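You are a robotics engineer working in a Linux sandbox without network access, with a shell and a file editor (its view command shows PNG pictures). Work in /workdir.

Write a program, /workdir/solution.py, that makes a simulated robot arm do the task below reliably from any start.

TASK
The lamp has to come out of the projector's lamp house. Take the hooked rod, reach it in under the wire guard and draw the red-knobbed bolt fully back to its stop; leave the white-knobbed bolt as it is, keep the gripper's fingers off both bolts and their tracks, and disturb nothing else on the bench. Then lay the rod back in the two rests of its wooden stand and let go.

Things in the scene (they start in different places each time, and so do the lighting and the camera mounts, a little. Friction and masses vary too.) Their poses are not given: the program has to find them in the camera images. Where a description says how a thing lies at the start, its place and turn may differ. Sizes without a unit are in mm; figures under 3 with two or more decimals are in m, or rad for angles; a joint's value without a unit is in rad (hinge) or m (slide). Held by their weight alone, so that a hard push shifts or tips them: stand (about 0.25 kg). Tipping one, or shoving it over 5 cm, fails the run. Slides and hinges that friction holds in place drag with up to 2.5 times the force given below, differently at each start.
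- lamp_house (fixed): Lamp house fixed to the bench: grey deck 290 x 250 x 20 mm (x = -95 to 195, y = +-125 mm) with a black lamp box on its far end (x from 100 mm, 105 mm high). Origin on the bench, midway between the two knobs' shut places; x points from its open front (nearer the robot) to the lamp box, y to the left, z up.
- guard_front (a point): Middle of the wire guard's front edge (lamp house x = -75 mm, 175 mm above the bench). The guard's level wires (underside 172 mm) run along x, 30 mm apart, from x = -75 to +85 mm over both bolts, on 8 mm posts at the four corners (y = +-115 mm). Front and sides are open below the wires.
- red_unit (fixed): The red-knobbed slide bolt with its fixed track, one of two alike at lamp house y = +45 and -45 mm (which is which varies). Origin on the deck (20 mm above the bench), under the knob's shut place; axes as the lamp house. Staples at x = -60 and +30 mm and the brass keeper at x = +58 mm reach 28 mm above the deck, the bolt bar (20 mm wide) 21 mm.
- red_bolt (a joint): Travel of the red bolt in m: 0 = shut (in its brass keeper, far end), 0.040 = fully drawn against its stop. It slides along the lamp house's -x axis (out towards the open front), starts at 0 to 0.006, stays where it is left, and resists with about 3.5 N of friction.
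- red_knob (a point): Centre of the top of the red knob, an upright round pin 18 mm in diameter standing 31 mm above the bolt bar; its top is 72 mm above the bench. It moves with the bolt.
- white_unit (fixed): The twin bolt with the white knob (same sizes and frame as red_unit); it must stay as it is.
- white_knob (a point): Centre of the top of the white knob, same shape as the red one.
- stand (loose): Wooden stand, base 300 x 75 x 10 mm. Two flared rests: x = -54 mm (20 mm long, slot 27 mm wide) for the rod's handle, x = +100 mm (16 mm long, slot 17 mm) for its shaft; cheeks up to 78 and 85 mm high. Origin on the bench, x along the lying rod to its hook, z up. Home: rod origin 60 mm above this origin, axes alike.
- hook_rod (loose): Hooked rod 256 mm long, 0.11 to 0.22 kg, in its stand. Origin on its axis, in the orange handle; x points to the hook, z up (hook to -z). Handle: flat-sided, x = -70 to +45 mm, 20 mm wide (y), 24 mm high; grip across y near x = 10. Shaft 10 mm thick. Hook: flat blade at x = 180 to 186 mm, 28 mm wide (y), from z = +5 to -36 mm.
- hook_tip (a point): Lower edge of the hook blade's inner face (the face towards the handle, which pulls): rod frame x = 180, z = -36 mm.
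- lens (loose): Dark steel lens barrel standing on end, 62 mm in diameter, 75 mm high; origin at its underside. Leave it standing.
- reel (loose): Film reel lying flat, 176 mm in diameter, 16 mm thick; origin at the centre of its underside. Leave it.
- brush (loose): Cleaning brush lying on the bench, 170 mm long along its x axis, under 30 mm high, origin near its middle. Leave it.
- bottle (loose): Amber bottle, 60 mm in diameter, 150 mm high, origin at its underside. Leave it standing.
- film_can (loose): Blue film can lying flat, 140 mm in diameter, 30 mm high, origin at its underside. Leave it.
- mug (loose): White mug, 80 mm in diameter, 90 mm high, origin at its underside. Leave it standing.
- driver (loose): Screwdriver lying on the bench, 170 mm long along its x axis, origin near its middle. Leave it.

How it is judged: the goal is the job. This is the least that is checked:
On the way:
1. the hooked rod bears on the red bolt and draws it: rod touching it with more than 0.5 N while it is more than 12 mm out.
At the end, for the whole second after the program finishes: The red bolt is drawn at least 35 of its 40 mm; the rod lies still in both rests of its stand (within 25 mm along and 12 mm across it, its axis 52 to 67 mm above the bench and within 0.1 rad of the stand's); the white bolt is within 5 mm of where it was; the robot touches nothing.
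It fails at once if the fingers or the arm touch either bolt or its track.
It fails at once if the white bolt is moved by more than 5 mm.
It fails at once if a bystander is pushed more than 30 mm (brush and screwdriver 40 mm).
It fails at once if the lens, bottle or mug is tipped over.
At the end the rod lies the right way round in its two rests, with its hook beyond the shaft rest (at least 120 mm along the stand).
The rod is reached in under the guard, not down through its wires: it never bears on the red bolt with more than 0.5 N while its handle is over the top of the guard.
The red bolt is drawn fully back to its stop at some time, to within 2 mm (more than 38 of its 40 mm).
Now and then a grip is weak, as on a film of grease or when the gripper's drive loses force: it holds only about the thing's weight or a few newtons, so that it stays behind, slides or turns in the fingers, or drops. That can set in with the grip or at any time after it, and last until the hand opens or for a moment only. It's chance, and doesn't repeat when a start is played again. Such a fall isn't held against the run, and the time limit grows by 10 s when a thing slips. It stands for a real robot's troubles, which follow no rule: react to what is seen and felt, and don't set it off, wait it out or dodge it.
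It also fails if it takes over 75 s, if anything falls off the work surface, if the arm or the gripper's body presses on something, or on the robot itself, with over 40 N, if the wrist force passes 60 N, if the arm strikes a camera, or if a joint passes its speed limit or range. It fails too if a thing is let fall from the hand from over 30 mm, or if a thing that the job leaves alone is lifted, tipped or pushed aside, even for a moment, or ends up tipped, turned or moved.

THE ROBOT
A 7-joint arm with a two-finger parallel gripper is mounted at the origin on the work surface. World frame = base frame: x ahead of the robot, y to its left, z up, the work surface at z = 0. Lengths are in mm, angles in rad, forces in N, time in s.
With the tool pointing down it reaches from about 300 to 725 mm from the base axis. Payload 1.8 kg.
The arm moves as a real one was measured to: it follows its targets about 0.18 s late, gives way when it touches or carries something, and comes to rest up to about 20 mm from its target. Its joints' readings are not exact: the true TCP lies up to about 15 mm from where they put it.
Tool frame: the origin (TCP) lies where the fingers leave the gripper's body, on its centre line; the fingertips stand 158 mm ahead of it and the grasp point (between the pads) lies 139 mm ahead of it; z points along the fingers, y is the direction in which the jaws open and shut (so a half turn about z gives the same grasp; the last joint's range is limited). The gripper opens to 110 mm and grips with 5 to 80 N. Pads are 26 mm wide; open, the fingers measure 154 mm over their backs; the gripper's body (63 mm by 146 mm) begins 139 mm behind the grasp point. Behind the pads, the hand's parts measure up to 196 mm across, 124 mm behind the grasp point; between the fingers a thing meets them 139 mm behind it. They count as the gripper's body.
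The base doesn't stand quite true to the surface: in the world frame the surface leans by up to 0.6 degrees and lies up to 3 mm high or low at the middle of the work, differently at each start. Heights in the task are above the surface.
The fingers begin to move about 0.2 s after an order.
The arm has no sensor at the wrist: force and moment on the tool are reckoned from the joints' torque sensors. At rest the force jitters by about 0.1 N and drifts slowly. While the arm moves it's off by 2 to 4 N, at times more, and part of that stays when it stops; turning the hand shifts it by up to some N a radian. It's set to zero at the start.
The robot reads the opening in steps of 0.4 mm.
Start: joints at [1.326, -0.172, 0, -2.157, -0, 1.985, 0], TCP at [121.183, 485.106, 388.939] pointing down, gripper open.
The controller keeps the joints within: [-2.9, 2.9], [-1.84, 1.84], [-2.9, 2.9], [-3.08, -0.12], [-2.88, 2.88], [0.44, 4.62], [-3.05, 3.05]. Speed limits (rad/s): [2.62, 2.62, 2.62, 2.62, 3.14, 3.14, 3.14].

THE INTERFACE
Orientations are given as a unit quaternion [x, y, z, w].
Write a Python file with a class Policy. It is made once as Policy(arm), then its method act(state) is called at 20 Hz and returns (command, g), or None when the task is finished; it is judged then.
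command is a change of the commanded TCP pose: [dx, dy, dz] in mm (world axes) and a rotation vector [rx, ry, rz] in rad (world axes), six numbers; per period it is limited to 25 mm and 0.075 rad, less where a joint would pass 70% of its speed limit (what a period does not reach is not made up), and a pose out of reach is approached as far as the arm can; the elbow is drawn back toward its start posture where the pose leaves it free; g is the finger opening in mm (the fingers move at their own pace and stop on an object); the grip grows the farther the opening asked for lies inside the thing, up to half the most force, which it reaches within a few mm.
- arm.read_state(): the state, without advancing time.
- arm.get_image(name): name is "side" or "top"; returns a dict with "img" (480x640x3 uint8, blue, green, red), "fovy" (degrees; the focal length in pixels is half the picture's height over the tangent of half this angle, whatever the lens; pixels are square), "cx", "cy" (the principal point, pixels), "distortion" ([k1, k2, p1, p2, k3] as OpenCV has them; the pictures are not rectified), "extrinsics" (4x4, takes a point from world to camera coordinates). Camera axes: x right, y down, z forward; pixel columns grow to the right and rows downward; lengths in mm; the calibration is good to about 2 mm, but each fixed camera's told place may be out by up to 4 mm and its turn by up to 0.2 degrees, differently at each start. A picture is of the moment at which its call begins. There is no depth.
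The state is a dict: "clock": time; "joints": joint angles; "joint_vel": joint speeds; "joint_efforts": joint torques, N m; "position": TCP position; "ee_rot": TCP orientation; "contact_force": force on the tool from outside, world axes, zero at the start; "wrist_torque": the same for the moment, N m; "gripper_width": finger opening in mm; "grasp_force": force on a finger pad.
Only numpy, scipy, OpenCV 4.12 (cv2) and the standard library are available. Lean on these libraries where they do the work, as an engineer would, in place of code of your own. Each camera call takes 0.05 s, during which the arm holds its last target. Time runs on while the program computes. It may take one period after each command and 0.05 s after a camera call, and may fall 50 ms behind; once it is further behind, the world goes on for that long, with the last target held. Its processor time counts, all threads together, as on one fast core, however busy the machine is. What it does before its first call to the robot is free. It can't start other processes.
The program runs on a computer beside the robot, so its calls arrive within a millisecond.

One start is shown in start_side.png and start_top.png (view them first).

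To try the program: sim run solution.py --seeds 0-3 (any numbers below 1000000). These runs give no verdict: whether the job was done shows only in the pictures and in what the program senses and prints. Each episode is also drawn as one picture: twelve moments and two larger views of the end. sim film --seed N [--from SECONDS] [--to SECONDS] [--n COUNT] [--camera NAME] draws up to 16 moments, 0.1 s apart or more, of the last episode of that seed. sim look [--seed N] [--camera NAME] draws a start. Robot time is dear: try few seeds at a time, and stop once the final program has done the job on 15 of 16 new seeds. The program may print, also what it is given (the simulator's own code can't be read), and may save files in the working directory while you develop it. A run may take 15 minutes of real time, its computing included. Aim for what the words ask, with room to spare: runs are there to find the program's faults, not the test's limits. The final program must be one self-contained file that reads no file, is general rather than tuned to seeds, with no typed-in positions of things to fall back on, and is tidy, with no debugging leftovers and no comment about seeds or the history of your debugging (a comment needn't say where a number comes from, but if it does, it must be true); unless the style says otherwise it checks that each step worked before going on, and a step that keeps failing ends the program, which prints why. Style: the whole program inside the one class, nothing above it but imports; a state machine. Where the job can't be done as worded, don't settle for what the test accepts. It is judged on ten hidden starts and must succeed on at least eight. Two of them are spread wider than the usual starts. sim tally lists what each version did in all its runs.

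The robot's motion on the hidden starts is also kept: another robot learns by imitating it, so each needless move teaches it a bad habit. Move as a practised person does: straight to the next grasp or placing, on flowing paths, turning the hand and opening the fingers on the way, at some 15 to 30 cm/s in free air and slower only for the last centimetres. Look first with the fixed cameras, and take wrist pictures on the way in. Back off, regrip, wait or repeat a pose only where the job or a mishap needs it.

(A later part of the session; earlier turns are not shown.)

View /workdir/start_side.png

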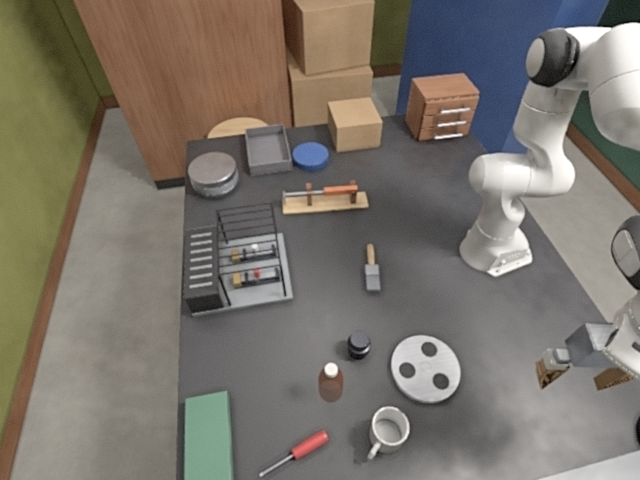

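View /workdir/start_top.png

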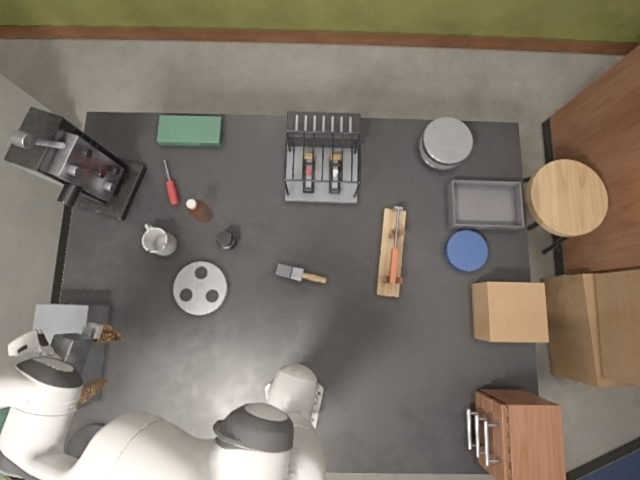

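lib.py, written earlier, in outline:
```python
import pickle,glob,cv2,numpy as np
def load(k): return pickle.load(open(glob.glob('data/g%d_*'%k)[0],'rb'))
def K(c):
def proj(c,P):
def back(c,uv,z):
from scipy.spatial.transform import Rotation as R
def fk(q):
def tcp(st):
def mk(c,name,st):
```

```bash
cd /workdir; cp solution.py proto.py; cat > solution.py <<'E'
from collections import Counter, deque

import cv2
import numpy as np
from scipy.spatial.transform import Rotation


class Policy:
    """Draws the lamp house's red bolt with the hooked rod and lays the rod back in its stand.

    Simple models of the lamp house, stand, rod, hand and wrist are matched to the pictures. One Kalman
    filter turns the matches into poses and corrects the cameras' mounts and the joints' readings with them.
    Each state of the state machine is a generator that yields once a period and returns the next state.
    Lengths are in mm. A pose is (x, y, z, yaw, pitch, roll); a positive pitch lowers the hook.
    """

    class Mishap(Exception):
        """Breaks off the current state."""

    class Slip(Mishap):
        """The rod has moved in the fingers or left them."""

    # Layout of the estimated state, and its spread before anything is seen.
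    CAMERA = {"top": slice(0, 6), "side": slice(6, 12)}  # errors of the told mounts
    BENCH = slice(12, 15)   # height, pitch, roll
    HOUSE = slice(15, 18)   # x, y, yaw
    STAND = slice(18, 21)   # x, y, yaw
    JOINTS = slice(21, 28)  # errors of the joint readings
    PLAY = slice(28, 31)    # what those leave unexplained of the hand's position
    ROD = slice(31, 37)     # pose in the stand, in the grip or on the bench
    PRIOR = np.r_[([2.5] * 3 + [0.002] * 3) * 2, 2, 0.005, 0.005, [20, 20, 0.1] * 2,
                  [0.004] * 4, [0.012] * 3, [1] * 3, 6, 1.5, 0.5, 0.015, 0.003, 0.01]

    # The arm: modified Denavit-Hartenberg rows (a, d, sine of alpha), and how it yields, in SI units.
    LINKS = ((0, 333, 0), (0, 0, -1), (0, 316, 1), (82.5, 0, 1), (-82.5, 384, -1), (0, 0, 1), (88, 0, 1))
    GRIP_TO_TCP, GRIP_TO_FLANGE, GRIP_TO_WRIST = 139.0, 222.5, 329.5
    JOINT_STIFFNESS = np.diag([40, 30, 50, 25, 35, 25, 10])
    JOINT_DAMPING = np.array([0, 5.5, 0.5, 4.5, 1.4, 0.6, 0])
    JOINT_FRICTION = np.array([0.7, 0.55, 0.7, 0.45, 0.6, 0.6, 0.45])
    FLANGE_STIFFNESS = np.diag([400, 400, 400, 15, 15, 15])
    FLANGE_DAMPING = np.diag([15, 15, 15, 1, 1, 1])
    PERIOD, LAG = 0.05, 0.19

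    # The job.
    GRIP_POINT = (20, 0, 2)  # on the rod, near its balance point
    OPEN = 52.0
    HOVER = 235.0            # grip height at which the fingers clear the guard
    CARRY = 100.0            # hook height that clears the rests and the knobs and passes under the guard
    ENGAGED = 57.0           # hook height between the staples' tops and the knob's top
    FRONT = -112.0           # lamp house x at which the hook is clear of the guard's posts
    PITCH = 0.1              # keeps the fingers above what stands in front of the lamp house
    BUMP = 11.0              # N
    MAX_VISITS = 6
    BOTH, SIDE = ("side", "top"), ("side",)
    CAP = (0, 0, 74)

    def __init__(self, arm):
        cv2.setNumThreads(1)
        self.arm = arm
        self.sensed = None

        self.x = np.zeros(len(self.PRIOR))
        self.cov = np.diag(self.PRIOR ** 2)
        self.rod_place = "stand"
        self.red_y = 45.0
        self.travel = 0.0
        self.drawn = False
        self.held = None     # the rod's pose in the grip when it was last accepted
        self.slips = 0       # since the fingers last closed
        self.misses = 0

        self.commanded = self.origin = self.goal = None
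        self.moves = []
        self.opening = 110.0
        self.pull = np.zeros(3)
        self.error, self.trim, self.misreading = np.zeros((3, 6))
        self.trimming = True
        self.slack = np.zeros(7)
        self.resting_force = np.zeros(3)
        self.next_look, self.look_count = 0.0, 0
        self.machine = self.run()

    def act(self, state):
        self.sensed = state
        if self.commanded is None:
            self.commanded = state["position"].copy(), Rotation.from_quat(state["ee_rot"])
            self.halt()
        if next(self.machine, "finished") == "finished":
            return None
        return self.servo(), self.opening

    # ------------------------------------------------------------------ state machine

    def run(self):
        state, visits, trouble = self.survey, Counter(), "no mishap"
        while state is not None:
            visits[state] += 1
            if visits[state] > self.MAX_VISITS:
                self.give_up(f"step '{state.__name__}' keeps being needed; last trouble: {trouble}")
                return
            try:
                state = yield from state()
            except self.Mishap as mishap:
                trouble = f"{mishap} (step '{state.__name__}', {self.sensed['clock']:.1f} s)"
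                print(trouble)
                self.halt()
                self.slips += isinstance(mishap, self.Slip)
                state = self.recover if self.rod_place == "grip" else self.find_rod

    @staticmethod
    def give_up(reason):
        print("Giving up:", reason)

    def survey(self):
        for _ in range(3):
            if self.fit_fixtures([self.take_picture("top"), self.take_picture("side")]):
                return self.reach
            yield
        return self.give_up("the lamp house, the red knob, the stand and the rod were not all found")

    def reach(self):
        """Flies over the guard to the rod and straddles its handle."""
        self.opening = self.OPEN
        over = self.pose(self.grasp_frame())
        over[2] = self.HOVER
        if np.linalg.norm(over[:2] - self.goal[:2]) > 60:
            via = (self.goal + over) / 2
            if np.linalg.norm(via[:2]) < 380:
                via[:2] *= 400 / np.linalg.norm(via[:2])
                yield from self.move(self.frame(*via), 280, ramp=0.6, early=0.6)
            yield from self.move(self.frame(*over), 250, ramp=0.6, early=0.6, looks=self.BOTH)
        if self.goal[2] > self.grasp_frame()[2, 3] + 60:
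            yield from self.move(self.frame(z=35) @ self.grasp_frame(), 180, ramp=0.6, early=0.5, looks=self.BOTH)
        yield from self.move(self.grasp_frame(), 80)
        yield from self.settle()
        return self.grip

    def grip(self):
        self.trimming, self.opening = False, 0.0
        yield from self.wait(1.0, lambda: self.sensed["grasp_force"] > 30)
        self.trimming = True
        width = self.sensed["gripper_width"]
        if not 15 < width < 27:
            raise self.Mishap(f"the fingers closed to {width:.0f} mm, not on the handle")
        x, _, z, _, pitch, _ = self.pose(np.linalg.inv(self.frame_of("grip")) @ self.frame_of("rod"))
        roll = np.round(self.x[self.ROD][5] / (np.pi / 2)) * np.pi / 2
        self.place_rod("grip", (x, 0, z, 0, pitch, roll), (2, 0.3, 2, 0.003, 0.012, 0.003))
        self.held, self.slips, self.misses = self.x[self.ROD].copy(), 0, 0
        return self.resume()

    def resume(self):
        """The state that carries the job on from where the held rod is."""
        if self.in_house():
            return self.unhook if self.drawn else self.insert
        return self.carry_back if self.drawn else self.carry_in

    def carry_in(self):
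        yield from self.carry(self.frame_of("house") @ self.frame(self.FRONT, self.red_y, self.CARRY, 0, self.PITCH))
        return self.insert

    def insert(self):
        """Passes the hook under the guard and over the red knob, and lowers it behind the knob."""
        behind = 18 - self.travel
        x, y, z = self.planned_hook("house")
        if x < behind - 12 or abs(y - self.red_y) > 6:
            if z < self.CARRY - 15:
                yield from self.move(self.hook_in_house(x, self.CARRY, y), 110, early=0.15, looks=self.SIDE)
            yield from self.move(self.hook_in_house(behind, self.CARRY - 8), 150, early=0.2, looks=self.BOTH)
        yield from self.move(self.hook_in_house(behind, self.ENGAGED), 70, looks=self.SIDE)

        def engaged():
            _, y, z = self.hook("house")
            return abs(y - self.red_y) < 5 and abs(z - self.ENGAGED) < 6
        yield from self.wait(1.5, engaged)
        if not engaged():
            raise self.Mishap("the hook did not come down behind the knob")
        return self.draw

    def draw(self):
        """Pulls harder and harder, as long as the bolt is slow, until it stalls at its stop."""
        outward = -self.frame_of("house")[:3, 0]
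        force, track = 3.0, deque(maxlen=8)
        while force < 22:
            follow = np.r_[-(self.error[:3] @ outward) * outward, 0, 0, 0]
            self.origin, self.goal = self.origin + follow, self.goal + follow
            x = self.hook("house")[0]
            track.append(x)
            speed = (track[0] - x) / (track.maxlen * self.PERIOD)
            if x < -46 or (x < -24 and speed < 2.5 and len(track) == track.maxlen):
                break
            force += 0.3 * (speed < 40)
            self.pull = force * outward
            self.watch(self.SIDE)
            yield
        for easing in np.linspace(force, 0, 6):
            self.pull = easing * outward
            yield
        self.resting_force = self.sensed["contact_force"].copy()
        return self.unhook

    def unhook(self):
        """Lifts the hook off the knob, checks the bolt and takes the hook out from under the guard."""
        x, y, z = self.planned_hook("house")
        if z < self.CARRY - 15:
            yield from self.move(self.hook_in_house(x + 9, z, y), 60, ramp=0.25, early=0.25, bump=20)
            yield from self.move(self.hook_in_house(x + 9, self.CARRY, y), 110, early=0.1, looks=self.SIDE, bump=20)
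        self.resting_force = self.sensed["contact_force"].copy()
        if not self.drawn:
            self.measure_bolt(self.take_picture("side"))
            self.drawn = self.travel > 37
            if not self.drawn:
                print(f"The bolt is only {self.travel:.0f} mm out; hooking it again")
                return self.insert
        yield from self.move(self.hook_in_house(self.FRONT, self.CARRY), 180, early=0.35, looks=self.SIDE)
        return self.carry_back

    def carry_back(self):
        """Brings the rod over its rests, level unless it has turned too far in the fingers."""
        x, y, _ = self.planned_hook("stand")
        if abs(x - 170) > 40 or abs(y - self.tip()[1]) > 10:
            yield from self.carry(self.frame_of("stand") @ self.frame(180, self.tip()[1], self.CARRY, 0, self.droop()))
        return self.lay

    def lay(self):
        stand, (_, side, depth), droop = self.frame_of("stand"), self.tip(), self.droop()

        def resting(pitch, lift=0):
            height = max(11, 59.5 + depth * np.cos(pitch) - 80 * np.tan(min(abs(pitch), 1)))
            return stand @ self.frame(180 if pitch < 0.3 else 172, side, height + lift, 0, pitch)
        if self.planned_hook("stand")[2] > 70:
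            yield from self.move(self.grip_for(resting(droop, 28)), 130, early=0.3, looks=self.BOTH)
        if droop:
            yield from self.pivot_down(resting, droop, 0)
        else:
            yield from self.move(self.grip_for(resting(0)), 55, ramp=0.3, looks=self.SIDE)
            yield from self.settle(2.5)
        yield from self.let_go()
        self.place_rod("stand", (0, 0, 60, 0, 0, self.x[self.ROD][5]), (8, 2, 4, 0.015, 0.03, 0.003))
        return self.check_rod

    def check_rod(self):
        """Leaves the rod if the job is done, and sees that it lies where it was put."""
        finished = self.drawn and self.rod_place == "stand"
        if finished:
            yield from self.move(self.frame(z=80) @ self.frame(*self.goal), 180)
        if not self.refine_rod([self.take_picture("side")]):
            raise self.Mishap("the rod is not where it was put down")
        if self.rod_place == "stand" and not self.rod_is_home():
            raise self.Mishap("the rod does not lie in both rests")
        return None if finished else self.reach

    def recover(self):
        """After a slip or a bump with the rod in hand: goes on if the grip will do, or else renews it."""
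        yield from self.wait(0.35)
        picture = self.take_picture("side")
        if self.sensed["gripper_width"] < 5 or not (self.search_in_grip(picture) or self.sensed["gripper_width"] > 15):
            return self.find_rod
        self.held = self.x[self.ROD].copy()
        if not self.drawn:
            self.measure_bolt(picture)
        x, _, z = np.linalg.inv(self.frame(*self.held[:5]))[:3, 3]
        weak = self.slips > 1 or self.sensed["grasp_force"] < 25
        usable = not weak and not self.droop() and -35 < x < 40 and abs(z) < 16
        if self.in_house():
            return self.resume() if usable or (self.drawn and not weak) else self.set_down
        return self.resume() if usable and abs(self.hook("stand")[1]) > 40 else self.carry_back

    def set_down(self):
        """Rests the hook where it is in the lamp house and the handle on the bench, for a new grip."""
        house, (x, y, z) = self.frame_of("house"), self.hook("house")
        _, _, _, yaw, pitch, _ = self.pose(np.linalg.inv(house) @ self.frame_of("rod"))
        on_bolt = x > -72 and abs(abs(y) - 45) < 30
        height = min(z, 43 if on_bolt else 21)
        lying = -np.arcsin((height - self.tip()[2] - 14) / 250)
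        yield from self.pivot_down(lambda angle: house @ self.frame(x, y, height, yaw, angle), pitch, lying)
        yield from self.let_go()
        rod = self.frame(x, y, height, yaw, lying) @ self.frame(*-self.tip(), roll=self.x[self.ROD][5])
        self.place_rod("bench", self.pose(np.linalg.inv(self.frame_of("bench")) @ house @ rod), (10, 2, 8, 0.02, 0.06, 0.003))
        return self.check_rod

    def find_rod(self):
        """Lifts the empty hand and looks for the rod: in its stand first, then all over the bench."""
        self.place_rod("stand", (0, 0, 60, 0, 0, self.x[self.ROD][5]), (8, 1.5, 1, 0.015, 0.01, 0.003))
        yield from self.let_go()
        raised = np.r_[self.goal[:2], self.HOVER, self.goal[3], 0, 0]
        yield from self.move(self.frame(*raised), 200, bump=25)
        if not (self.refine_rod([self.take_picture("side")]) and self.rod_is_home()):
            aside = self.frame(yaw=1.0) @ self.frame(430, 0, self.HOVER + 15, -0.6)
            yield from self.move(aside, 280, ramp=0.6, bump=25)
            yield from self.wait(self.LAG)
            pictures = [self.take_picture("top"), self.take_picture("side")]
            if not self.search_on_bench(pictures):
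                raise self.Mishap("the rod is not to be seen on the bench")
            if abs(self.x[self.ROD][5]) > 2.4:
                return self.give_up("the rod lies with its hook up, and cannot be turned over")
            x, y, _ = self.apply(np.linalg.inv(self.frame_of("house")) @ self.frame_of("rod"), self.GRIP_POINT)
            if x > -112 and abs(y) < 180:
                return self.give_up("the rod's handle lies too near the guard and the bolts to be gripped")
            self.measure_bolt(pictures[1])
        return None if self.drawn and self.rod_is_home() else self.reach

    # ------------------------------------------------------------------ moves with the rod

    def tip(self):
        """The point of the hook that works on the knob, in the rod's frame with its roll taken out."""
        side = np.round(np.sin(self.x[self.ROD][5]))
        return np.array([180, 22 * side, -14 if side else -36])

    def hook(self, thing, grip=None):
        """Where the hook's tip is in a thing's frame, for the present grip frame or a given one."""
        grip = self.frame_of("grip") if grip is None else grip
        return self.apply(np.linalg.inv(self.frame_of(thing)) @ grip @ self.frame(*self.x[self.ROD][:5]), self.tip())

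    def planned_hook(self, thing):
        return self.hook(thing, self.frame(*self.goal))

    def in_house(self):
        x, y, _ = self.hook("house")
        return x > -95 and abs(y) < 115

    def droop(self):
        """The rod's pitch in the grip if the hand is not to make up for it, or else zero."""
        pitch = self.x[self.ROD][4]
        return pitch if abs(pitch) > 0.3 or (self.slips > 1 and abs(pitch) > 0.05) else 0

    def rod_is_home(self):
        x, y, z, yaw, pitch, _ = self.pose(np.linalg.inv(self.frame_of("stand")) @ self.frame_of("rod"))
        return abs(x) < 18 and abs(y) < 6 and abs(z - 59.5) < 4.5 and np.hypot(yaw, pitch) < 0.07

    def within_reach(self, pivot, offset):
        """The grip frame pivot @ offset, pitched about the pivot if the elbow cannot fold that far."""
        for extra in np.arange(0, 0.5, 0.03):
            grip = pivot @ self.frame(pitch=extra) @ offset
            x, y, z = self.apply(grip, (0, 0, self.GRIP_TO_WRIST))
            if np.hypot(np.hypot(x, y) - 88, z - 333) > 225:
                break
        return grip

    def grasp_frame(self):
        rod = np.linalg.inv(self.frame_of("bench")) @ self.frame_of("rod")
        _, _, _, yaw, pitch, _ = self.pose(rod)
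        x, y, z = self.apply(rod, self.GRIP_POINT)
        pivot = self.frame_of("bench") @ self.frame(x, y, max(z, 25), yaw, np.clip(pitch, -0.15, 0.15))
        return self.within_reach(pivot, np.eye(4))

    def grip_for(self, tip_frame):
        """The grip frame that puts the hook's tip at a frame's origin and the rod along its x axis."""
        return self.within_reach(tip_frame, np.linalg.inv(self.frame(*self.x[self.ROD][:5]) @ self.frame(*self.tip())))

    def hook_in_house(self, x, z, y=None):
        return self.grip_for(self.frame_of("house") @ self.frame(x, self.red_y if y is None else y, z, 0, self.PITCH))

    def guard_clearance(self, start, end):
        """The least distance, seen from above, from the rod to the guard's outline between two grip poses."""
        to_house = np.linalg.inv(self.frame_of("house"))
        rod = self.apply(self.frame(*self.x[self.ROD]), [(x, 0, -18 * (x > 180)) for x in np.linspace(-70, 186, 9)])
        points = np.concatenate([self.apply(to_house @ self.frame(*pose), rod) for pose in np.linspace(start, end, 15)])
        return np.hypot(np.maximum(-79 - points[:, 0], 0), np.maximum(abs(points[:, 1]) - 119, 0)).min()

    def carry(self, tip_frame):
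        """Lifts the rod clear and carries it to a place, around the guard's corner if that is in the way."""
        rise = self.CARRY - self.planned_hook("bench")[2]
        if rise > 10:
            yield from self.move(self.frame(z=rise + 5) @ self.frame(*self.goal), 160, early=0.25, looks=self.SIDE)
        end = self.pose(self.grip_for(tip_frame))
        needed = min(40, self.guard_clearance(self.goal, self.goal), self.guard_clearance(end, end)) - 3
        if self.guard_clearance(self.goal, end) < needed:
            house = self.frame_of("house")
            outer_y = max(self.planned_hook("house")[1], self.hook("house", self.frame(*end))[1], key=abs)
            corner = self.apply(house, (self.FRONT - 15, np.copysign(165, outer_y), self.CARRY + 3))
            via = self.frame(*corner, (self.goal[3] + end[3]) / 2, self.droop() or self.PITCH / 2)
            yield from self.move(self.grip_for(via), 210, early=0.4, looks=self.SIDE)
        yield from self.move(self.grip_for(tip_frame), 210, early=0.3, looks=self.SIDE)

    def pivot_down(self, resting, first_pitch, last_pitch):
        """Rests the hook and lowers the handle about it, letting the rod turn between the pads."""
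        in_rod = np.linalg.inv(self.frame(*self.x[self.ROD][:5]))[:3, 3] - self.tip()
        eased = self.sensed["gripper_width"] + 1.8
        steps = 2 + int(abs(first_pitch - last_pitch) / 0.3)
        for pitch in np.linspace(first_pitch, last_pitch, steps):
            goal = self.frame(*self.apply(resting(pitch), in_rod), self.goal[3])
            for _ in self.move(goal, 60, ramp=0.3, early=0.25 * (pitch != last_pitch), bump=np.inf):
                push = self.sensed["contact_force"][2] - self.resting_force[2]
                if push > 14:
                    self.halt()
                    return
                if push > 5:
                    self.opening = eased
                yield
        yield from self.settle(3)

    def let_go(self):
        self.trimming, self.opening = False, self.OPEN
        yield from self.wait(0.8, lambda: self.sensed["gripper_width"] > self.OPEN - 15)
        self.trimming = True
        self.resting_force = self.sensed["contact_force"].copy()

    # ------------------------------------------------------------------ motion control

    def move(self, frame, speed, ramp=0.4, early=0.0, looks=(), bump=BUMP):
        """Starts a smooth move of the grip frame and returns `early` s before its end, for the next to blend in."""
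        goal = self.pose(frame)
        change, self.goal = goal - self.goal, goal
        cruise = max(np.linalg.norm(change[:3]) / speed, np.abs(change[3:]).max() / 0.9, 0.1)
        start = self.arm.read_state()["clock"]
        self.moves.append((start, cruise, ramp, change))
        while self.sensed["clock"] < start + cruise + ramp - early:
            push = self.sensed["contact_force"] - self.resting_force
            self.resting_force = self.resting_force + 0.02 * push
            if np.linalg.norm(push) > bump:
                raise self.Mishap(f"bumped into something with {np.linalg.norm(push):.0f} N")
            if looks:
                self.watch(looks)
            yield

    def wait(self, seconds, until=lambda: False):
        end = self.sensed["clock"] + seconds
        while self.sensed["clock"] < end and not until():
            yield

    def settle(self, tolerance=2.0):
        yield from self.wait(self.LAG / 2)
        yield from self.wait(0.6, lambda: np.linalg.norm(self.error[:3]) < tolerance)

    def halt(self):
        """Drops the plan and holds the hand where it is."""
        self.origin = self.goal = self.pose(self.frame_of("grip"))
        self.moves, self.pull = [], np.zeros(3)
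        self.trim = np.clip(self.trim, -8, 8) * (1, 1, 1, 0.5, 0.5, 0.5)

    def reference(self, time):
        """The planned grip pose at a time: the sum of the overlapping moves."""
        def area(elapsed, ramp):
            part = min(max(elapsed / ramp, 0), 1)
            return ramp * (part ** 3 - part ** 4 / 2) + max(elapsed - ramp, 0)
        return self.origin + sum(change * (area(time - start, ramp) - area(time - start - cruise, ramp)) / cruise
                                 for start, cruise, ramp, change in self.moves)

    def servo(self):
        """One period's command: the plan, corrected for misread joints and for the error that remains."""
        now = self.arm.read_state()["clock"]
        links = self.link_frames(self.sensed["joints"])
        read = links[6] @ self.frame(z=self.GRIP_TO_WRIST, roll=np.pi)
        read_pose = self.pose(read)
        self.misreading += 0.25 * (read_pose - self.pose(self.frame_of("grip")) - self.misreading)
        self.error = self.reference(self.sensed["clock"] - self.LAG) + self.misreading - read_pose
        if self.trimming:
            limit = np.array([20, 20, 20, 0.06, 0.06, 0.06])
            self.trim = np.clip(self.trim + 0.13 * self.error, -limit, limit)
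        target = self.frame(*(self.reference(now) + self.misreading + self.trim + 0.2 * self.error))
        target = target @ self.frame(z=self.GRIP_TO_TCP, roll=np.pi)
        lead = self.lead(links, read, now)

        position, rotation = self.commanded
        shift = target[:3, 3] + 1000 * lead[:3] - position
        turn = (Rotation.from_rotvec(lead[3:]) * Rotation.from_matrix(target[:3, :3]) * rotation.inv()).as_rotvec()
        scale = 1 / max(1, np.linalg.norm(shift) / 24, np.linalg.norm(turn) / 0.07)
        self.commanded = position + scale * shift, Rotation.from_rotvec(scale * turn) * rotation
        return np.r_[shift, turn] * scale

    def lead(self, links, grip, now):
        """How far the target must lead the TCP (m, rad) to overcome friction and damping and exert the pull."""
        axes, pivots = np.array([link[:3, 2] for link in links]), np.array([link[:3, 3] for link in links])

        def jacobian(*point):
            return np.c_[np.cross(axes, self.apply(grip, point) - pivots) / 1000, axes].T
        here, ahead = self.frame(*self.reference(now)), self.frame(*self.reference(now + self.PERIOD))
        step = np.r_[(ahead - here)[:3, 3] / 1000, Rotation.from_matrix(ahead[:3, :3] @ here[:3, :3].T).as_rotvec()]
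        joint_step = np.linalg.pinv(jacobian(0, 0, 0)) @ step
        self.slack += (np.sign(joint_step) - self.slack) * np.minimum(abs(joint_step) / 0.002, 0.5)
        flange = jacobian(0, 0, self.GRIP_TO_FLANGE)
        damping = np.diag(self.JOINT_DAMPING) + flange.T @ self.FLANGE_DAMPING @ flange
        stiffness = self.JOINT_STIFFNESS + flange.T @ self.FLANGE_STIFFNESS @ flange
        torque = (self.JOINT_FRICTION * self.slack + damping @ joint_step / self.PERIOD
                  + jacobian(*self.tip() - self.GRIP_POINT)[:3].T @ self.pull)
        return jacobian(0, 0, self.GRIP_TO_TCP) @ np.linalg.solve(stiffness, torque)

    # ------------------------------------------------------------------ looking

    def take_picture(self, name):
        state = self.arm.read_state()
        picture = dict(self.arm.get_image(name), name=name, joints=state["joints"], opening=state["gripper_width"])
        focal = picture["img"].shape[0] / 2 / np.tan(np.radians(picture["fovy"]) / 2)
        picture["matrix"] = np.array([[focal, 0, picture["cx"]], [0, focal, picture["cy"]], [0, 0, 1]])
        return picture

    def watch(self, cameras):
        """Keeps an eye on the hand, and on the rod in it, with the given cameras in turn."""
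        holding = self.rod_place == "grip"
        if holding and self.sensed["gripper_width"] < 14:
            raise self.Slip("the handle has left the fingers")
        if holding and self.slips == 0 and self.sensed["grasp_force"] < 20:
            raise self.Slip("the grip has lost its force")
        if self.sensed["clock"] < self.next_look:
            return
        self.next_look = self.sensed["clock"] + 0.28
        self.look_count += 1
        picture = self.take_picture(cameras[self.look_count % len(cameras)])
        self.cov[self.PLAY, self.PLAY] += 0.3 ** 2 * np.eye(3)
        if picture["name"] == "top" or not holding:
            wrist = self.wrist_shape()
            self.fuse([self.sight(picture, self.layer(picture, "wrist", wrist), "wrist", wrist["cap"], 10)])
        if picture["name"] == "side":
            scene = self.rod_scene(picture) if holding else self.layer(picture, "grip", self.hand_shape(picture))
            self.fuse([self.sight(picture, scene, "grip", self.hand_shape(picture)["near finger"], 8)])
            if holding:
                self.track_rod(picture)

    def track_rod(self, picture):
        self.cov[self.ROD, self.ROD] += np.diag([0.7, 0, 0.6, 0, 0.007, 0]) ** 2
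        seen = self.fuse(self.rod_sightings(picture, 5)) == 2 or self.search_in_grip(picture)
        self.misses = 0 if seen else self.misses + 1
        x, _, z, _, pitch, _ = abs(self.x[self.ROD] - self.held)
        if x > 8 or z > 7 or pitch > 0.07:
            raise self.Slip("the rod has slipped in the fingers")
        if self.misses == 3:
            raise self.Mishap("the rod cannot be seen in the hand")

    def fit_fixtures(self, pictures):
        """Finds the lamp house by its vents and the stand by its wood, then fits them and the rod."""
        top = pictures[0]
        plan, corner = self.bench_view(top, 105)
        x, y, yaw = self.search(plan.mean(2), corner, [(y, 60, 8) for y in range(-90, 91, 30)], np.arange(-1.3, 1.31, 0.08))
        self.x[self.HOUSE] = x - 147.5 * np.cos(yaw), y - 147.5 * np.sin(yaw), yaw
        plan, corner = self.bench_view(top, 10)
        wood = np.clip(plan[..., 2] - plan[..., 0], 0, 50)
        x, y, yaw = self.search(wood, corner, [(0, 300, 80)], np.arange(-1.5, 1.51, 0.07))
        self.x[self.STAND] = x - 45 * np.cos(yaw), y - 45 * np.sin(yaw), yaw
        self.x[self.ROD] = 0, 0, 60, 0, 0, 0
        redness = {y: sum(self.knob_profile(picture, y)[1].max() for picture in pictures) for y in (45.0, -45.0)}
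        self.red_y = max(redness, key=redness.get)

        house = self.house_shape()
        for _ in range(2):
            of_house = [self.sight(picture, self.layer(picture, "house", house), "house", house[part], 6)
                        for picture in pictures for part in ("vents", "left bolt", "right bolt")]
            of_stand = [sighting for picture in pictures for sighting in self.stand_sightings(picture)]
            of_rod = [sighting for picture in pictures for sighting in self.rod_sightings(picture, 8)]
            self.x[:self.HOUSE.start], self.x[self.ROD] = 0, (0, 0, 60, 0, 0, 0)
            self.cov = np.diag(self.PRIOR ** 2)
            counts = self.fuse(of_house), self.fuse(of_stand), self.fuse(of_rod)
        self.measure_bolt(pictures[1])
        return all(np.greater_equal(counts, (4, 2, 2))) and redness[self.red_y] > 1.5 * redness[-self.red_y] + 10

    def knob_profile(self, picture, y):
        """Redness along the line on which a knob slides, and the bolt travel at each of its points."""
        travels = np.arange(-20, 60, 0.5)
        points = np.stack(np.meshgrid(-travels, [y], np.arange(50, 72, 3.0)), -1)
        pixels = self.project(picture, self.frame_of("house"), points).reshape(len(travels), -1, 2)
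        strip = cv2.remap(picture["img"], pixels.astype(np.float32), None, cv2.INTER_LINEAR).astype(float)
        return travels, (strip[..., 2] - strip[..., 1]).mean(1)

    def measure_bolt(self, picture):
        travels, redness = self.knob_profile(picture, self.red_y)
        if redness.max() > 10:
            self.travel = np.average(travels, weights=np.maximum(redness - 0.4 * redness.max(), 0))

    def place_rod(self, place, pose, spread):
        """Starts the rod's estimate afresh, relative to the thing that now bears it."""
        self.rod_place, self.x[self.ROD] = place, pose
        self.cov[self.ROD, :] = self.cov[:, self.ROD] = 0
        self.cov[self.ROD, self.ROD] = np.diag(spread) ** 2

    def refine_rod(self, pictures):
        """Fits a roughly placed rod; returns its mean match, or zero unless both its parts are seen."""
        spread = np.sqrt(np.diag(self.cov)[self.ROD])
        for reach in (8, 5, 4):
            self.place_rod(self.rod_place, self.x[self.ROD].copy(), spread)
            sightings = [sighting for picture in pictures for sighting in self.rod_sightings(picture, reach)]
            used = self.fuse(sightings)
        return np.mean([sighting["score"] for sighting in sightings]) * (used > len(pictures))

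    @staticmethod
    def orangeness(image):
        blue, green, red = cv2.split(image)
        return np.clip(red - green - 0.6 * np.maximum(green - blue, 0) - 12, 0, 35)

    def search_in_grip(self, picture):
        """Looks for the rod anywhere in the plane between the pads; keeps the old estimate if it is not there."""
        before = self.x.copy(), self.cov.copy()
        plane = self.frame_of("grip", joints=picture["joints"]) @ self.frame(roll=np.pi / 2)
        plan = self.plan_view(picture, plane, (-200, -160), (9, 9))
        x, z, turn = self.search(self.orangeness(plan), (-200, -160), [(0, 115, 40)], np.arange(-1.8, 0.7, 0.05))
        pose = x + 12.5 * np.cos(turn), 0, z + 12.5 * np.sin(turn), 0, -turn, self.x[self.ROD][5]
        self.place_rod("grip", pose, (12, 0.3, 6, 0.003, 0.08, 0.003))
        if self.refine_rod([picture]) > 0.5 and abs(np.linalg.inv(self.frame(*self.x[self.ROD][:5]))[2, 3]) < 35:
            return True
        self.x, self.cov = before
        return False

    def search_on_bench(self, pictures):
        """Finds the loose rod by its handle, and which way it points and is rolled by its shaft and hook."""
        self.cov[self.STAND, self.STAND] += np.diag([5, 5, 0.03]) ** 2
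        self.fuse([sighting for picture in pictures for sighting in self.stand_sightings(picture)])
        found = []
        for picture in pictures:
            plan, corner = self.bench_view(picture, 30)
            found.append(self.search(self.orangeness(plan), corner, [(0, 115, 28)], np.arange(0, np.pi, 0.06)))
        start, best = (self.x.copy(), self.cov.copy()), (0, None, None)
        x, y, heading = found[0]
        for yaw in (heading, heading - np.pi):
            self.x, self.cov = start[0].copy(), start[1].copy()
            self.place_rod("bench", (x, y, 30, yaw, 0, 0), (30, 30, 30, 0.1, 0.15, 0.003))
            for picture, (px, py, angle) in zip(pictures, found):
                along = np.sign(np.cos(angle - yaw)) * np.array([np.cos(angle), np.sin(angle), 0])
                for end in (-50, 50):
                    pixel = self.project(picture, self.frame_of("bench"), (px, py, 30) + end * along)[0]
                    self.fuse([self.sighting(picture, "rod", (end - 12.5, 0, 0), pixel, 4 * np.eye(2), 1.0)])
            best = max(best, (self.refine_rod(pictures), self.x.copy(), self.cov.copy()), key=lambda fit: fit[0])
        if best[0] < 0.4:
            self.x, self.cov = start
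            return False
        _, self.x, self.cov = best

        def hook_match(roll):
            self.x[self.ROD.stop - 1] = roll
            return sum(self.sight(picture, self.rod_scene(picture), "rod", self.rod_shape()["shaft"][1:], 3)["score"]
                       for picture in pictures)
        roll = max((0, np.pi / 2, -np.pi / 2, np.pi), key=hook_match)
        self.x[self.ROD.stop - 1] = roll
        return True

    def stand_sightings(self, picture):
        scene = self.rod_scene(picture) if self.rod_place == "stand" else self.layer(picture, "stand", self.stand_shape())
        return [self.sight(picture, scene, "stand", [self.box((0, 0, 0), end, (-37.5, 37.5), (0, 10))], 8)
                for end in ((-105, -70), (140, 195))]

    def rod_sightings(self, picture, reach):
        scene = self.rod_scene(picture)
        return [self.sight(picture, scene, "rod", solids, reach) for solids in self.rod_shape().values()]

    # ------------------------------------------------------------------ matching and filtering

    def plan_view(self, picture, plane, corner, tiles):
        """The picture laid flat on a frame's x-y plane, 4 mm to the pixel: rows go by x, columns by y."""
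        xs, ys = (start + 18 + 40.0 * np.arange(count) for start, count in zip(corner, tiles))
        pixels = self.project(picture, plane, np.stack(np.meshgrid(xs, ys, [0], indexing="ij"), -1))
        pixels = cv2.resize(pixels.reshape(*tiles, 2).astype(np.float32), None, fx=10, fy=10)
        return cv2.remap(picture["img"], pixels, None, cv2.INTER_LINEAR).astype(np.float32)

    def bench_view(self, picture, height):
        corner = (110, -660)
        return self.plan_view(picture, self.frame_of("bench") @ self.frame(z=height), corner, (23, 30)), corner

    @staticmethod
    def search(plan, corner, bars, yaws):
        """The place and yaw in a plan view that best suit a pattern of bright bars (y, length, width)."""
        radius = int(max(np.hypot(length / 2, abs(y) + width / 2) for y, length, width in bars) / 4) + 4
        xs, ys = np.mgrid[-radius:radius + 1, -radius:radius + 1] * 4.0
        plan, fits = cv2.GaussianBlur(plan, None, 0.8), []
        for yaw in yaws:
            along, across = xs * np.cos(yaw) + ys * np.sin(yaw), ys * np.cos(yaw) - xs * np.sin(yaw)
            depth = np.max([np.minimum(length / 2 - abs(along), width / 2 - abs(across - y))
                            for y, length, width in bars], axis=0)
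            near, pattern = depth > -14, np.clip(0.5 + depth / 6, 0, 1)
            pattern = ((pattern - pattern[near].mean()) * near).astype(np.float32)
            _, score, _, (column, row) = cv2.minMaxLoc(cv2.matchTemplate(plan, pattern, cv2.TM_CCORR))
            fits.append((score, corner[0] + 4 * (row + radius), corner[1] + 4 * (column + radius), yaw))
        return max(fits)[1:]

    def paint(self, picture, frame, solids, canvas, corner, scale):
        """Paints solids, in the order given, on an enlarged cut-out of the picture."""
        eye = np.linalg.inv(self.extrinsics(picture) @ frame)[:3, 3]
        corners = np.concatenate([rings.reshape(-1, 3) for _, rings in solids])
        pixels = (self.project(picture, frame, corners) - corner + 0.5) * scale - 0.5
        pixels = np.round(pixels * 16).astype(np.int32)
        faces, colours, start = [], [], 0
        for colour, rings in solids:
            count = rings.shape[1]
            lower = list(range(start, start + count))
            faces += [lower[::-1], [i + count for i in lower]]
            faces += [[i, j, j + count, i + count] for i, j in zip(lower, lower[1:] + lower[:1])]
            colours += [colour] * (count + 2)
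            start += 2 * count
        a, b, c = corners[np.array([face[:3] for face in faces]).T]
        normals = np.cross(b - a, c - b)
        normals /= np.linalg.norm(normals, axis=1, keepdims=True)
        colours = np.array(colours) * (0.82 + 0.18 * normals @ frame[2, :3])[:, None]
        for i in np.flatnonzero(np.sum(normals * (eye - a), axis=1) > 0):
            cv2.fillConvexPoly(canvas, pixels[faces[i]], colours[i].tolist(), shift=4)

    @staticmethod
    def features(image):
        """Fine brightness detail and broader colour contrast, both blind to even lighting."""
        luma, red, blue = cv2.split(cv2.cvtColor(image.astype(np.float32), cv2.COLOR_BGR2YCrCb))

        def band(channel, fine, coarse):
            return cv2.GaussianBlur(channel, None, fine) - cv2.GaussianBlur(channel, None, coarse)
        return cv2.merge([band(luma, 0.6, 2), 4 * band(red, 1, 3), 4 * band(blue, 1, 3)])

    def correlate(self, picture, scene, frame, solids, reach):
        """How well the painted scene around some solids suits the picture, for each shift up to `reach` pixels."""
        scale, margin = 4, 6
        outlines = [self.project(picture, frame, rings) for _, rings in solids]
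        low = np.floor(np.concatenate(outlines).min(0)).astype(int) - margin
        high = np.ceil(np.concatenate(outlines).max(0)).astype(int) + margin
        if (low < reach).any() or (high + reach > picture["img"].shape[1::-1]).any():
            return np.zeros((2 * reach + 1, 2 * reach + 1))
        window = picture["img"][low[1] - reach:high[1] + reach, low[0] - reach:high[0] + reach]
        backdrop = cv2.blur(cv2.medianBlur(window, 17), (7, 7))[reach:-reach, reach:-reach]
        canvas = cv2.resize(backdrop, None, fx=scale, fy=scale)
        for layer_frame, layer_solids in scene:
            self.paint(picture, layer_frame, layer_solids, canvas, low, scale)
        painted = cv2.resize(canvas, tuple(high - low), interpolation=cv2.INTER_AREA)
        mask = np.zeros(painted.shape[:2], np.uint8)
        for outline in outlines:
            cv2.fillConvexPoly(mask, cv2.convexHull(np.round(outline - low).astype(np.int32)), 1)
        mask = cv2.dilate(mask, np.ones((5, 5), np.uint8)).astype(np.float32)
        template, seen = self.features(painted) * mask[..., None], self.features(window)
        energy = cv2.matchTemplate(np.sum(seen ** 2, axis=2), mask, cv2.TM_CCORR) * np.sum(template ** 2)
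        return cv2.matchTemplate(seen, template, cv2.TM_CCORR) / np.sqrt(np.maximum(energy, 1.0))

    def sight(self, picture, scene, thing, solids, reach):
        """Looks for a part of a thing near where it is expected, to a fraction of a pixel."""
        frame = self.frame_of(thing, joints=picture["joints"])
        scores = self.correlate(picture, scene, frame, solids, reach)
        _, score, _, (u, v) = cv2.minMaxLoc(scores)
        if min(u, v) == 0 or max(u, v) == 2 * reach:
            return {"score": 0.0}
        peak = scores[v - 1:v + 2, u - 1:u + 2].astype(float)
        slope = np.array([peak[1, 2] - peak[1, 0], peak[2, 1] - peak[0, 1]]) / 2
        twist = (peak[0, 2] + peak[2, 0] - peak[0, 0] - peak[2, 2]) / 4
        sharpness = np.array([[2 * score - peak[1, 0] - peak[1, 2], twist], [twist, 2 * score - peak[0, 1] - peak[2, 1]]])
        if np.linalg.det(sharpness) <= 0:
            return {"score": 0.0}
        shift = np.array([u, v]) - reach + np.clip(np.linalg.solve(sharpness, slope), -1, 1)
        noise = 0.25 ** 2 * np.eye(2) + 0.04 * (1 - score) * np.linalg.inv(sharpness)
        centre = np.mean([rings.mean((0, 1)) for _, rings in solids], axis=0)
        return self.sighting(picture, thing, centre, self.project(picture, frame, centre)[0] + shift, noise, score)

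    def sighting(self, picture, thing, point, pixel, noise, score):
        """The pixel at which a point of a thing was seen, with the means to predict it from a state."""
        def predict(x):
            return self.project(picture, self.frame_of(thing, x, picture["joints"]), point, x)[0]
        return {"score": score, "pixel": pixel, "noise": noise, "predict": predict}

    def fuse(self, sightings):
        """Kalman update by each believable sighting; returns how many those were."""
        used, steps = 0, self.PRIOR / 100
        for sighting in sightings:
            if sighting["score"] < 0.42:
                continue
            expected = sighting["predict"](self.x)
            jacobian = np.array([sighting["predict"](x) - expected for x in self.x + np.diag(steps)]).T / steps
            spread = jacobian @ self.cov @ jacobian.T + sighting["noise"]
            residual = sighting["pixel"] - expected
            if residual @ np.linalg.solve(spread, residual) < 18:
                gain = np.linalg.solve(spread, jacobian @ self.cov).T
                self.x = self.x + gain @ residual
                self.cov = self.cov - gain @ spread @ gain.T
                used += 1
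        return used

    # ------------------------------------------------------------------ shapes

    @staticmethod
    def box(colour, xs, ys, zs, upper_ys=None):
        """A solid is a colour (blue, green, red) and two rings of corners, the lower and the upper."""
        spans = sorted(ys), sorted(ys if upper_ys is None else upper_ys)
        rings = [[(xs[0], y[0], z), (xs[1], y[0], z), (xs[1], y[1], z), (xs[0], y[1], z)] for z, y in zip(zs, spans)]
        return colour, np.array(rings, float)

    @staticmethod
    def cylinder(colour, x, y, radius, zs):
        turn = np.linspace(0, 2 * np.pi, 16, endpoint=False)
        return colour, np.array([np.c_[x + radius * np.cos(turn), y + radius * np.sin(turn), [z] * 16] for z in zs])

    def house_shape(self):
        dark, steel, brass, red, white = (60, 58, 58), (170, 168, 168), (95, 155, 185), (85, 85, 190), (215, 215, 215)
        shape = {"deck": [self.box((150, 152, 148), (-95, 195), (-125, 125), (0, 20))]}
        for name, y in (("right bolt", -45), ("left bolt", 45)):
            shape[name] = [self.box(dark, (-68, 68), (y - 20, y + 20), (20, 28)),
                           self.box(steel, (-52, 50), (y - 10, y + 10), (30, 41)),
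                           self.box(dark, (-64, -56), (y - 18, y + 18), (28, 48)),
                           self.box(dark, (26, 34), (y - 18, y + 18), (28, 48)),
                           self.box(brass, (48, 68), (y - 17, y + 17), (28, 48)),
                           self.cylinder(red if y == self.red_y else white, -3, y, 9, (41, 72))]
        shape["lamp box"] = [self.box((75, 76, 78), (100, 195), (-125, 125), (20, 105))]
        shape["vents"] = [self.box((190, 190, 190), (117.5, 177.5), (y - 4, y + 4), (105, 106)) for y in range(-90, 91, 30)]
        return shape

    def stand_shape(self):
        shape = {"base": [self.box((140, 180, 215), (-105, 195), (-37.5, 37.5), (0, 10))]}
        for name, side in (("right cheeks", -1), ("left cheeks", 1)):
            shape[name] = []
            for xs, slot, knee, top, flare in (((-64, -44), 13.5, 67, 78, 10), ((92, 108), 8.5, 70, 85, 13)):
                ys = side * np.array([slot, slot + 5])
                shape[name] += [self.box((65, 95, 140), xs, ys, (10, knee)),
                                self.box((80, 115, 165), xs, ys, (knee, top), ys + side * flare)]
        return shape

    def rod_shape(self):
        return {"handle": [self.box((95, 140, 230), (-70, 45), (-10, 10), (-12, 12))],
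                "shaft": [self.box((195, 190, 190), (45, 180), (-4, 4), (-4, 4)),
                          self.box((170, 168, 168), (180, 186), (-14, 14), (-36, 5))]}

    def hand_shape(self, picture):
        grip = self.frame_of("grip", joints=picture["joints"])
        near = np.sign(np.linalg.inv(self.extrinsics(picture) @ grip)[1, 3])
        amber, shape = (90, 140, 180), {}
        for name, side in (("far finger", -near), ("near finger", near)):
            tip, root, carrier = side * (picture["opening"] / 2 + np.array([(0, 1), (0, 36), (8, 37)]))
            shape[name] = [self.box(amber, (-13, 13), tip, (-19, 59), root),
                           self.box(amber, (-13, 13), root, (59, 117)),
                           self.box((235, 235, 235), (-14, 14), carrier, (94, 135))]
        shape["body"] = [self.box((125, 120, 115), (-26, 26), (-73, 73), (139, 211))]
        return shape

    def wrist_shape(self):
        return {"housing": [self.cylinder((230, 230, 230), 0, 0, 39, (-60, -3))],
                "cap": [self.cylinder((85, 85, 88), 0, 0, 33, (-3, 0))]}

    def layer(self, picture, thing, shape):
        """A scene is a list of layers, far to near: each a frame and the solids in it."""
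        return [(self.frame_of(thing, joints=picture["joints"]), sum(shape.values(), []))]

    def rod_scene(self, picture):
        """The rod between the things that flank it."""
        behind, in_front = [], []
        if self.rod_place == "stand":
            frame, stand = self.frame_of("stand"), self.stand_shape()
            behind.append((frame, stand["base"] + stand["right cheeks"]))
            in_front.append((frame, stand["left cheeks"]))
        frame, hand = self.frame_of("grip", joints=picture["joints"]), self.hand_shape(picture)
        behind.append((frame, hand["far finger"]))
        in_front.append((frame, hand["near finger"] + hand["body"]))
        return behind + self.layer(picture, "rod", self.rod_shape()) + in_front

    # ------------------------------------------------------------------ geometry

    @staticmethod
    def frame(x=0.0, y=0.0, z=0.0, yaw=0.0, pitch=0.0, roll=0.0):
        (ca, cb, cc), (sa, sb, sc) = np.cos([yaw, pitch, roll]).tolist(), np.sin([yaw, pitch, roll]).tolist()
        return np.array([[ca * cb, ca * sb * sc - sa * cc, ca * sb * cc + sa * sc, x],
                         [sa * cb, sa * sb * sc + ca * cc, sa * sb * cc - ca * sc, y],
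                         [-sb, cb * sc, cb * cc, z],
                         [0, 0, 0, 1]])

    @staticmethod
    def pose(frame):
        return np.r_[frame[:3, 3], Rotation.from_matrix(frame[:3, :3]).as_euler("ZYX")]

    @staticmethod
    def apply(frame, points):
        return np.asarray(points, float) @ frame[:3, :3].T + frame[:3, 3]

    def link_frames(self, joints):
        frames = [np.eye(4)]
        for (a, d, sa), c, s in zip(self.LINKS, np.cos(joints).tolist(), np.sin(joints).tolist()):
            ca = 1 - abs(sa)
            frames.append(frames[-1] @ np.array([[c, -s, 0, a], [s * ca, c * ca, -sa, -sa * d],
                                                 [s * sa, c * sa, ca, ca * d], [0, 0, 0, 1]]))
        return frames[1:]

    def frame_of(self, thing, x=None, joints=None):
        """A thing's frame in the world. That of the grip lies between the pads, with z up the fingers."""
        x = self.x if x is None else x
        joints = self.sensed["joints"] if joints is None else joints
        if thing == "bench":
            height, pitch, roll = x[self.BENCH]
            return self.frame(500, 0, height, 0, pitch, roll) @ self.frame(-500)
        if thing in ("house", "stand"):
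            px, py, yaw = x[self.HOUSE if thing == "house" else self.STAND]
            return self.frame_of("bench", x) @ self.frame(px, py, 0, yaw)
        if thing == "rod":
            return self.frame_of(self.rod_place, x, joints) @ self.frame(*x[self.ROD])
        links = self.link_frames(joints + x[self.JOINTS])
        if thing == "wrist":
            frame = links[5] @ self.frame(88, roll=-np.pi / 2) @ self.frame(*self.CAP, pitch=0.21)
        else:
            frame = links[6] @ self.frame(z=self.GRIP_TO_WRIST, roll=np.pi)
        frame[:3, 3] += x[self.PLAY]
        return frame

    def extrinsics(self, picture, x=None):
        return self.frame(*(self.x if x is None else x)[self.CAMERA[picture["name"]]]) @ picture["extrinsics"]

    def project(self, picture, frame, points, x=None):
        local = self.apply(self.extrinsics(picture, x) @ frame, np.reshape(points, (-1, 3)))
        return cv2.projectPoints(local, np.zeros(3), np.zeros(3), picture["matrix"], picture["distortion"])[0][:, 0]
E
cat > cal.py <<'E'
from lib import *
import solution,time,sys
from scipy.optimize import least_squares
Po=solution.Policy
# survey regression
for k in range(14):
    d=load(k);P=Po(None);P.sensed=d['st'];t=time.time();ok=P.fit_fixtures([mk(d[n][0],n,d['st']) for n in('top','side')])
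    print(k,ok,round(time.time()-t,2),P.x[P.HOUSE],P.x[P.STAND],P.x[P.ROD][:3],P.red_y,round(P.travel,1))
runs=[]
for r in (0,1,2,3,4):
    d=pickle.load(open('runs/r%d.pkl'%r,'rb'));P=Po(None);P.sensed=d['P'][0]['st'];P.fit_fixtures(d['P'][:2]);x0,c0=P.x.copy(),P.cov.copy();S=[];tr=[]
    for p in d['P'][2:]:
        P.x=p['x'][:37].copy();P.rod_place=p['place'];P.sensed=p['st']
        if r==3 and p['t']>6.7:continue
        w=P.wrist_shape();S.append(P.sight(p,P.layer(p,'wrist',w),'wrist',w['cap'],10));S[-1]['k']='cap'+p['name']
        if p['name']=='side':
            h=P.hand_shape(p);S.append(P.sight(p,P.rod_scene(p) if p['place']=='grip' else P.layer(p,'grip',h),'grip',h['near finger'],8));S[-1]['k']='fin'+p['place']
            if p['t']>13:P.measure_bolt(p);tr.append(P.travel)
    print(r,np.round(tr,1))
    runs.append((P,x0,c0,[s for s in S if s['score']>.5]))
def res(c,show=False):
    Po.CAP=tuple(c);O=[]
    for P,x0,c0,S in runs:
        P.x,P.cov=x0.copy(),c0.copy();ks={}
        for s in S:
            e=s['predict'](P.x);st=P.PRIOR/100;J=np.array([s['predict'](x)-e for x in P.x+np.diag(st)]).T/st;Sg=J@P.cov@J.T+s['noise'];r=s['pixel']-e
            O+=list(np.linalg.solve(np.linalg.cholesky(Sg),r));K_=np.linalg.solve(Sg,J@P.cov).T;P.x=P.x+K_@r;P.cov=P.cov-K_@Sg@K_.T
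        if show:
            for s in S:ks.setdefault(s['k'],[]).append(s['pixel']-s['predict'](P.x))
            print(P.x[P.JOINTS]*1000,P.x[P.PLAY],{k:(np.mean(v,0).round(2).tolist(),np.std(v,0).round(2).tolist()) for k,v in ks.items()})
    return np.array(O)
res([0,0,74],True)
f=least_squares(res,[1,1,74],diff_step=1e-2,max_nfev=3);print(f.x,np.sqrt(np.diag(np.linalg.inv(f.jac.T@f.jac))),f.fun.std());res(f.x,True)
E
python3 cal.py
```

```text
0 True 1.01 [677.7  -96.49  -0.67] [ 371.51 -375.84   -0.37] [ 0.51  0.07 59.87] -45.0 2.1
1 True 0.81 [610.18 -22.87   0.38] [ 341.06 -268.77   -0.41] [-1.1   0.49 59.85] -45.0 5.5
2 True 0.83 [604.     1.62  -0.48] [ 421.89 -355.28   -0.33] [-2.81  0.39 59.83] -45.0 5.2
3 True 0.83 [605.76 -32.18  -0.02] [ 432.17 -344.89   -0.19] [-2.82  0.42 59.87] -45.0 3.6
4 True 1.09 [675.37 -52.53   0.12] [ 429.41 -207.11   -0.42] [ 2.52  0.5  60.  ] -45.0 5.6
5 True 0.91 [636.37  99.55   0.12] [ 425.49 -224.65   -0.2 ] [-3.32  0.15 59.84] 45.0 5.8
6 True 1.01 [567.67   1.68   0.25] [ 384.34 -292.48   -0.12] [-0.24  0.01 59.93] 45.0 6.5
7 True 0.83 [585.28  50.03  -0.3 ] [ 335.9  -273.18   -0.22] [ 5.18 -0.03 59.85] -45.0 2.6
8 True 0.78 [610.41 128.83  -0.13] [ 426.8  -328.58   -0.23] [ 1.64 -0.14 60.02] 45.0 1.1
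9 True 1.09 [ 588.61 -118.11    0.25] [ 383.69 -278.42   -0.37] [ 3.79  0.33 59.87] 45.0 4.6
10 True 0.83 [655.69  45.84  -0.4 ] [ 440.33 -329.52   -0.44] [ 5.55 -0.2  59.95] -45.0 5.3
11 True 1.05 [555.01   4.07   0.12] [ 357.24 -251.2    -0.13] [ 0.36  0.27 60.01] 45.0 1.6
12 True 1.31 [617.27   0.22   0.11] [ 436.24 -309.38   -0.38] [-2.41 -0.14 59.97] -45.0 2.1
13 True 1.36 [684.1   22.41   0.23] [ 449.53 -260.2    -0.13] [ 0.19  0.46 59.88] -45.0 2.5
0 [33.5 36.9 35.3 35.5 35.7 35.7 35.7 35.6 35.6 35.6]
1 [42.4 41.7 41.5 40.8 41.2 41.1 41.3 41.3 41.4]
2 [41.  40.5 40.6 39.5 40.5 40.5 40.6 40.7 40.7 40.6 40.6]
3 []
4 [2.7 2.7]
[  1.76   2.83   6.72   0.73  20.72 -16.15  -9.84] [-0.11  0.35  0.13] {'capside': ([-0.0, 0.05], [0.21, 0.22]), 'finstand': ([0.17, -0.24], [0.45, 0.39]), 'captop': ([-0.01, 0.01], [0.11, 0.15]), 'fingrip': ([-0.14, -0.05], [0.33, 0.14])}
[  4.92   3.27   3.13  -3.56  20.98 -12.72 -11.14] [-0.35  0.01 -0.51] {'capside': ([-0.02, 0.03], [0.09, 0.16]), 'captop': ([-0.0, 0.02], [0.06, 0.06]), 'finstand': ([0.84, -0.32], [0.06, 0.09]), 'fingrip': ([-0.42, -0.3], [0.11, 0.07])}
[  1.85   2.25   5.34  -2.02  17.17 -13.29  -7.07] [-0.24  0.14 -0.02] {'capside': ([-0.0, 0.01], [0.13, 0.11]), 'captop': ([-0.01, 0.01], [0.09, 0.06]), 'finstand': ([0.33, -0.04], [0.45, 0.33]), 'fingrip': ([-0.07, -0.1], [0.27, 0.17])}
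[  2.06   4.43   2.99  -1.78   1.2  -10.76   0.32] [-0.23  0.41  0.07] {'capside': ([-0.02, -0.01], [0.16, 0.26]), 'captop': ([-0.01, 0.03], [0.06, 0.09]), 'finstand': ([-0.04, 0.25], [0.0, 0.0])}
[  5.5    3.63   6.4   -2.24  23.89 -11.82  -5.61] [-0.55 -0.33 -0.25] {'capside': ([-0.03, 0.04], [0.16, 0.24]), 'finstand': ([0.1, -0.34], [0.34, 0.4]), 'captop': ([-0.02, 0.04], [0.12, 0.07]), 'fingrip': ([-0.14, 0.02], [0.06, 0.2])}
[ 1.48 -1.54 71.93] [0.5  0.76 0.4 ] 0.6197375794463225
[  2.45   0.65   8.04  -0.02  18.28 -13.57  -7.87] [-0.16  0.43  0.5 ] {'capside': ([0.01, 0.02], [0.18, 0.22]), 'finstand': ([0.09, -0.15], [0.39, 0.41]), 'captop': ([-0.01, 0.01], [0.11, 0.12]), 'fingrip': ([-0.12, 0.02], [0.32, 0.15])}
[ 5.09  1.05  5.24 -3.82 19.42 -9.05 -8.85] [-0.41  0.02 -0.31] {'capside': ([-0.01, 0.01], [0.1, 0.16]), 'captop': ([-0.0, 0.01], [0.06, 0.07]), 'finstand': ([0.58, -0.26], [0.19, 0.03]), 'fingrip': ([-0.28, -0.13], [0.09, 0.08])}
[  2.21  -0.56   6.95  -3.33  14.9  -10.    -6.56] [-0.33  0.16  0.32] {'capside': ([0.0, -0.01], [0.11, 0.11]), 'captop': ([-0.01, 0.01], [0.11, 0.07]), 'finstand': ([0.33, 0.09], [0.35, 0.31]), 'fingrip': ([-0.1, -0.06], [0.19, 0.2])}
[ 3.23  1.74  4.7  -1.74  0.41 -8.05 -0.3 ] [-0.35  0.42  0.19] {'capside': ([-0.01, -0.03], [0.14, 0.25]), 'captop': ([-0.01, 0.02], [0.06, 0.12]), 'finstand': ([0.02, 0.53], [0.0, 0.0])}
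[ 5.34 -0.05  8.09 -3.81 20.   -9.64 -2.16] [-0.56 -0.23  0.06] {'capside': ([-0.02, -0.0], [0.12, 0.25]), 'finstand': ([-0.01, -0.24], [0.31, 0.34]), 'captop': ([-0.03, 0.05], [0.11, 0.09]), 'fingrip': ([-0.1, 0.14], [0.06, 0.2])}
```

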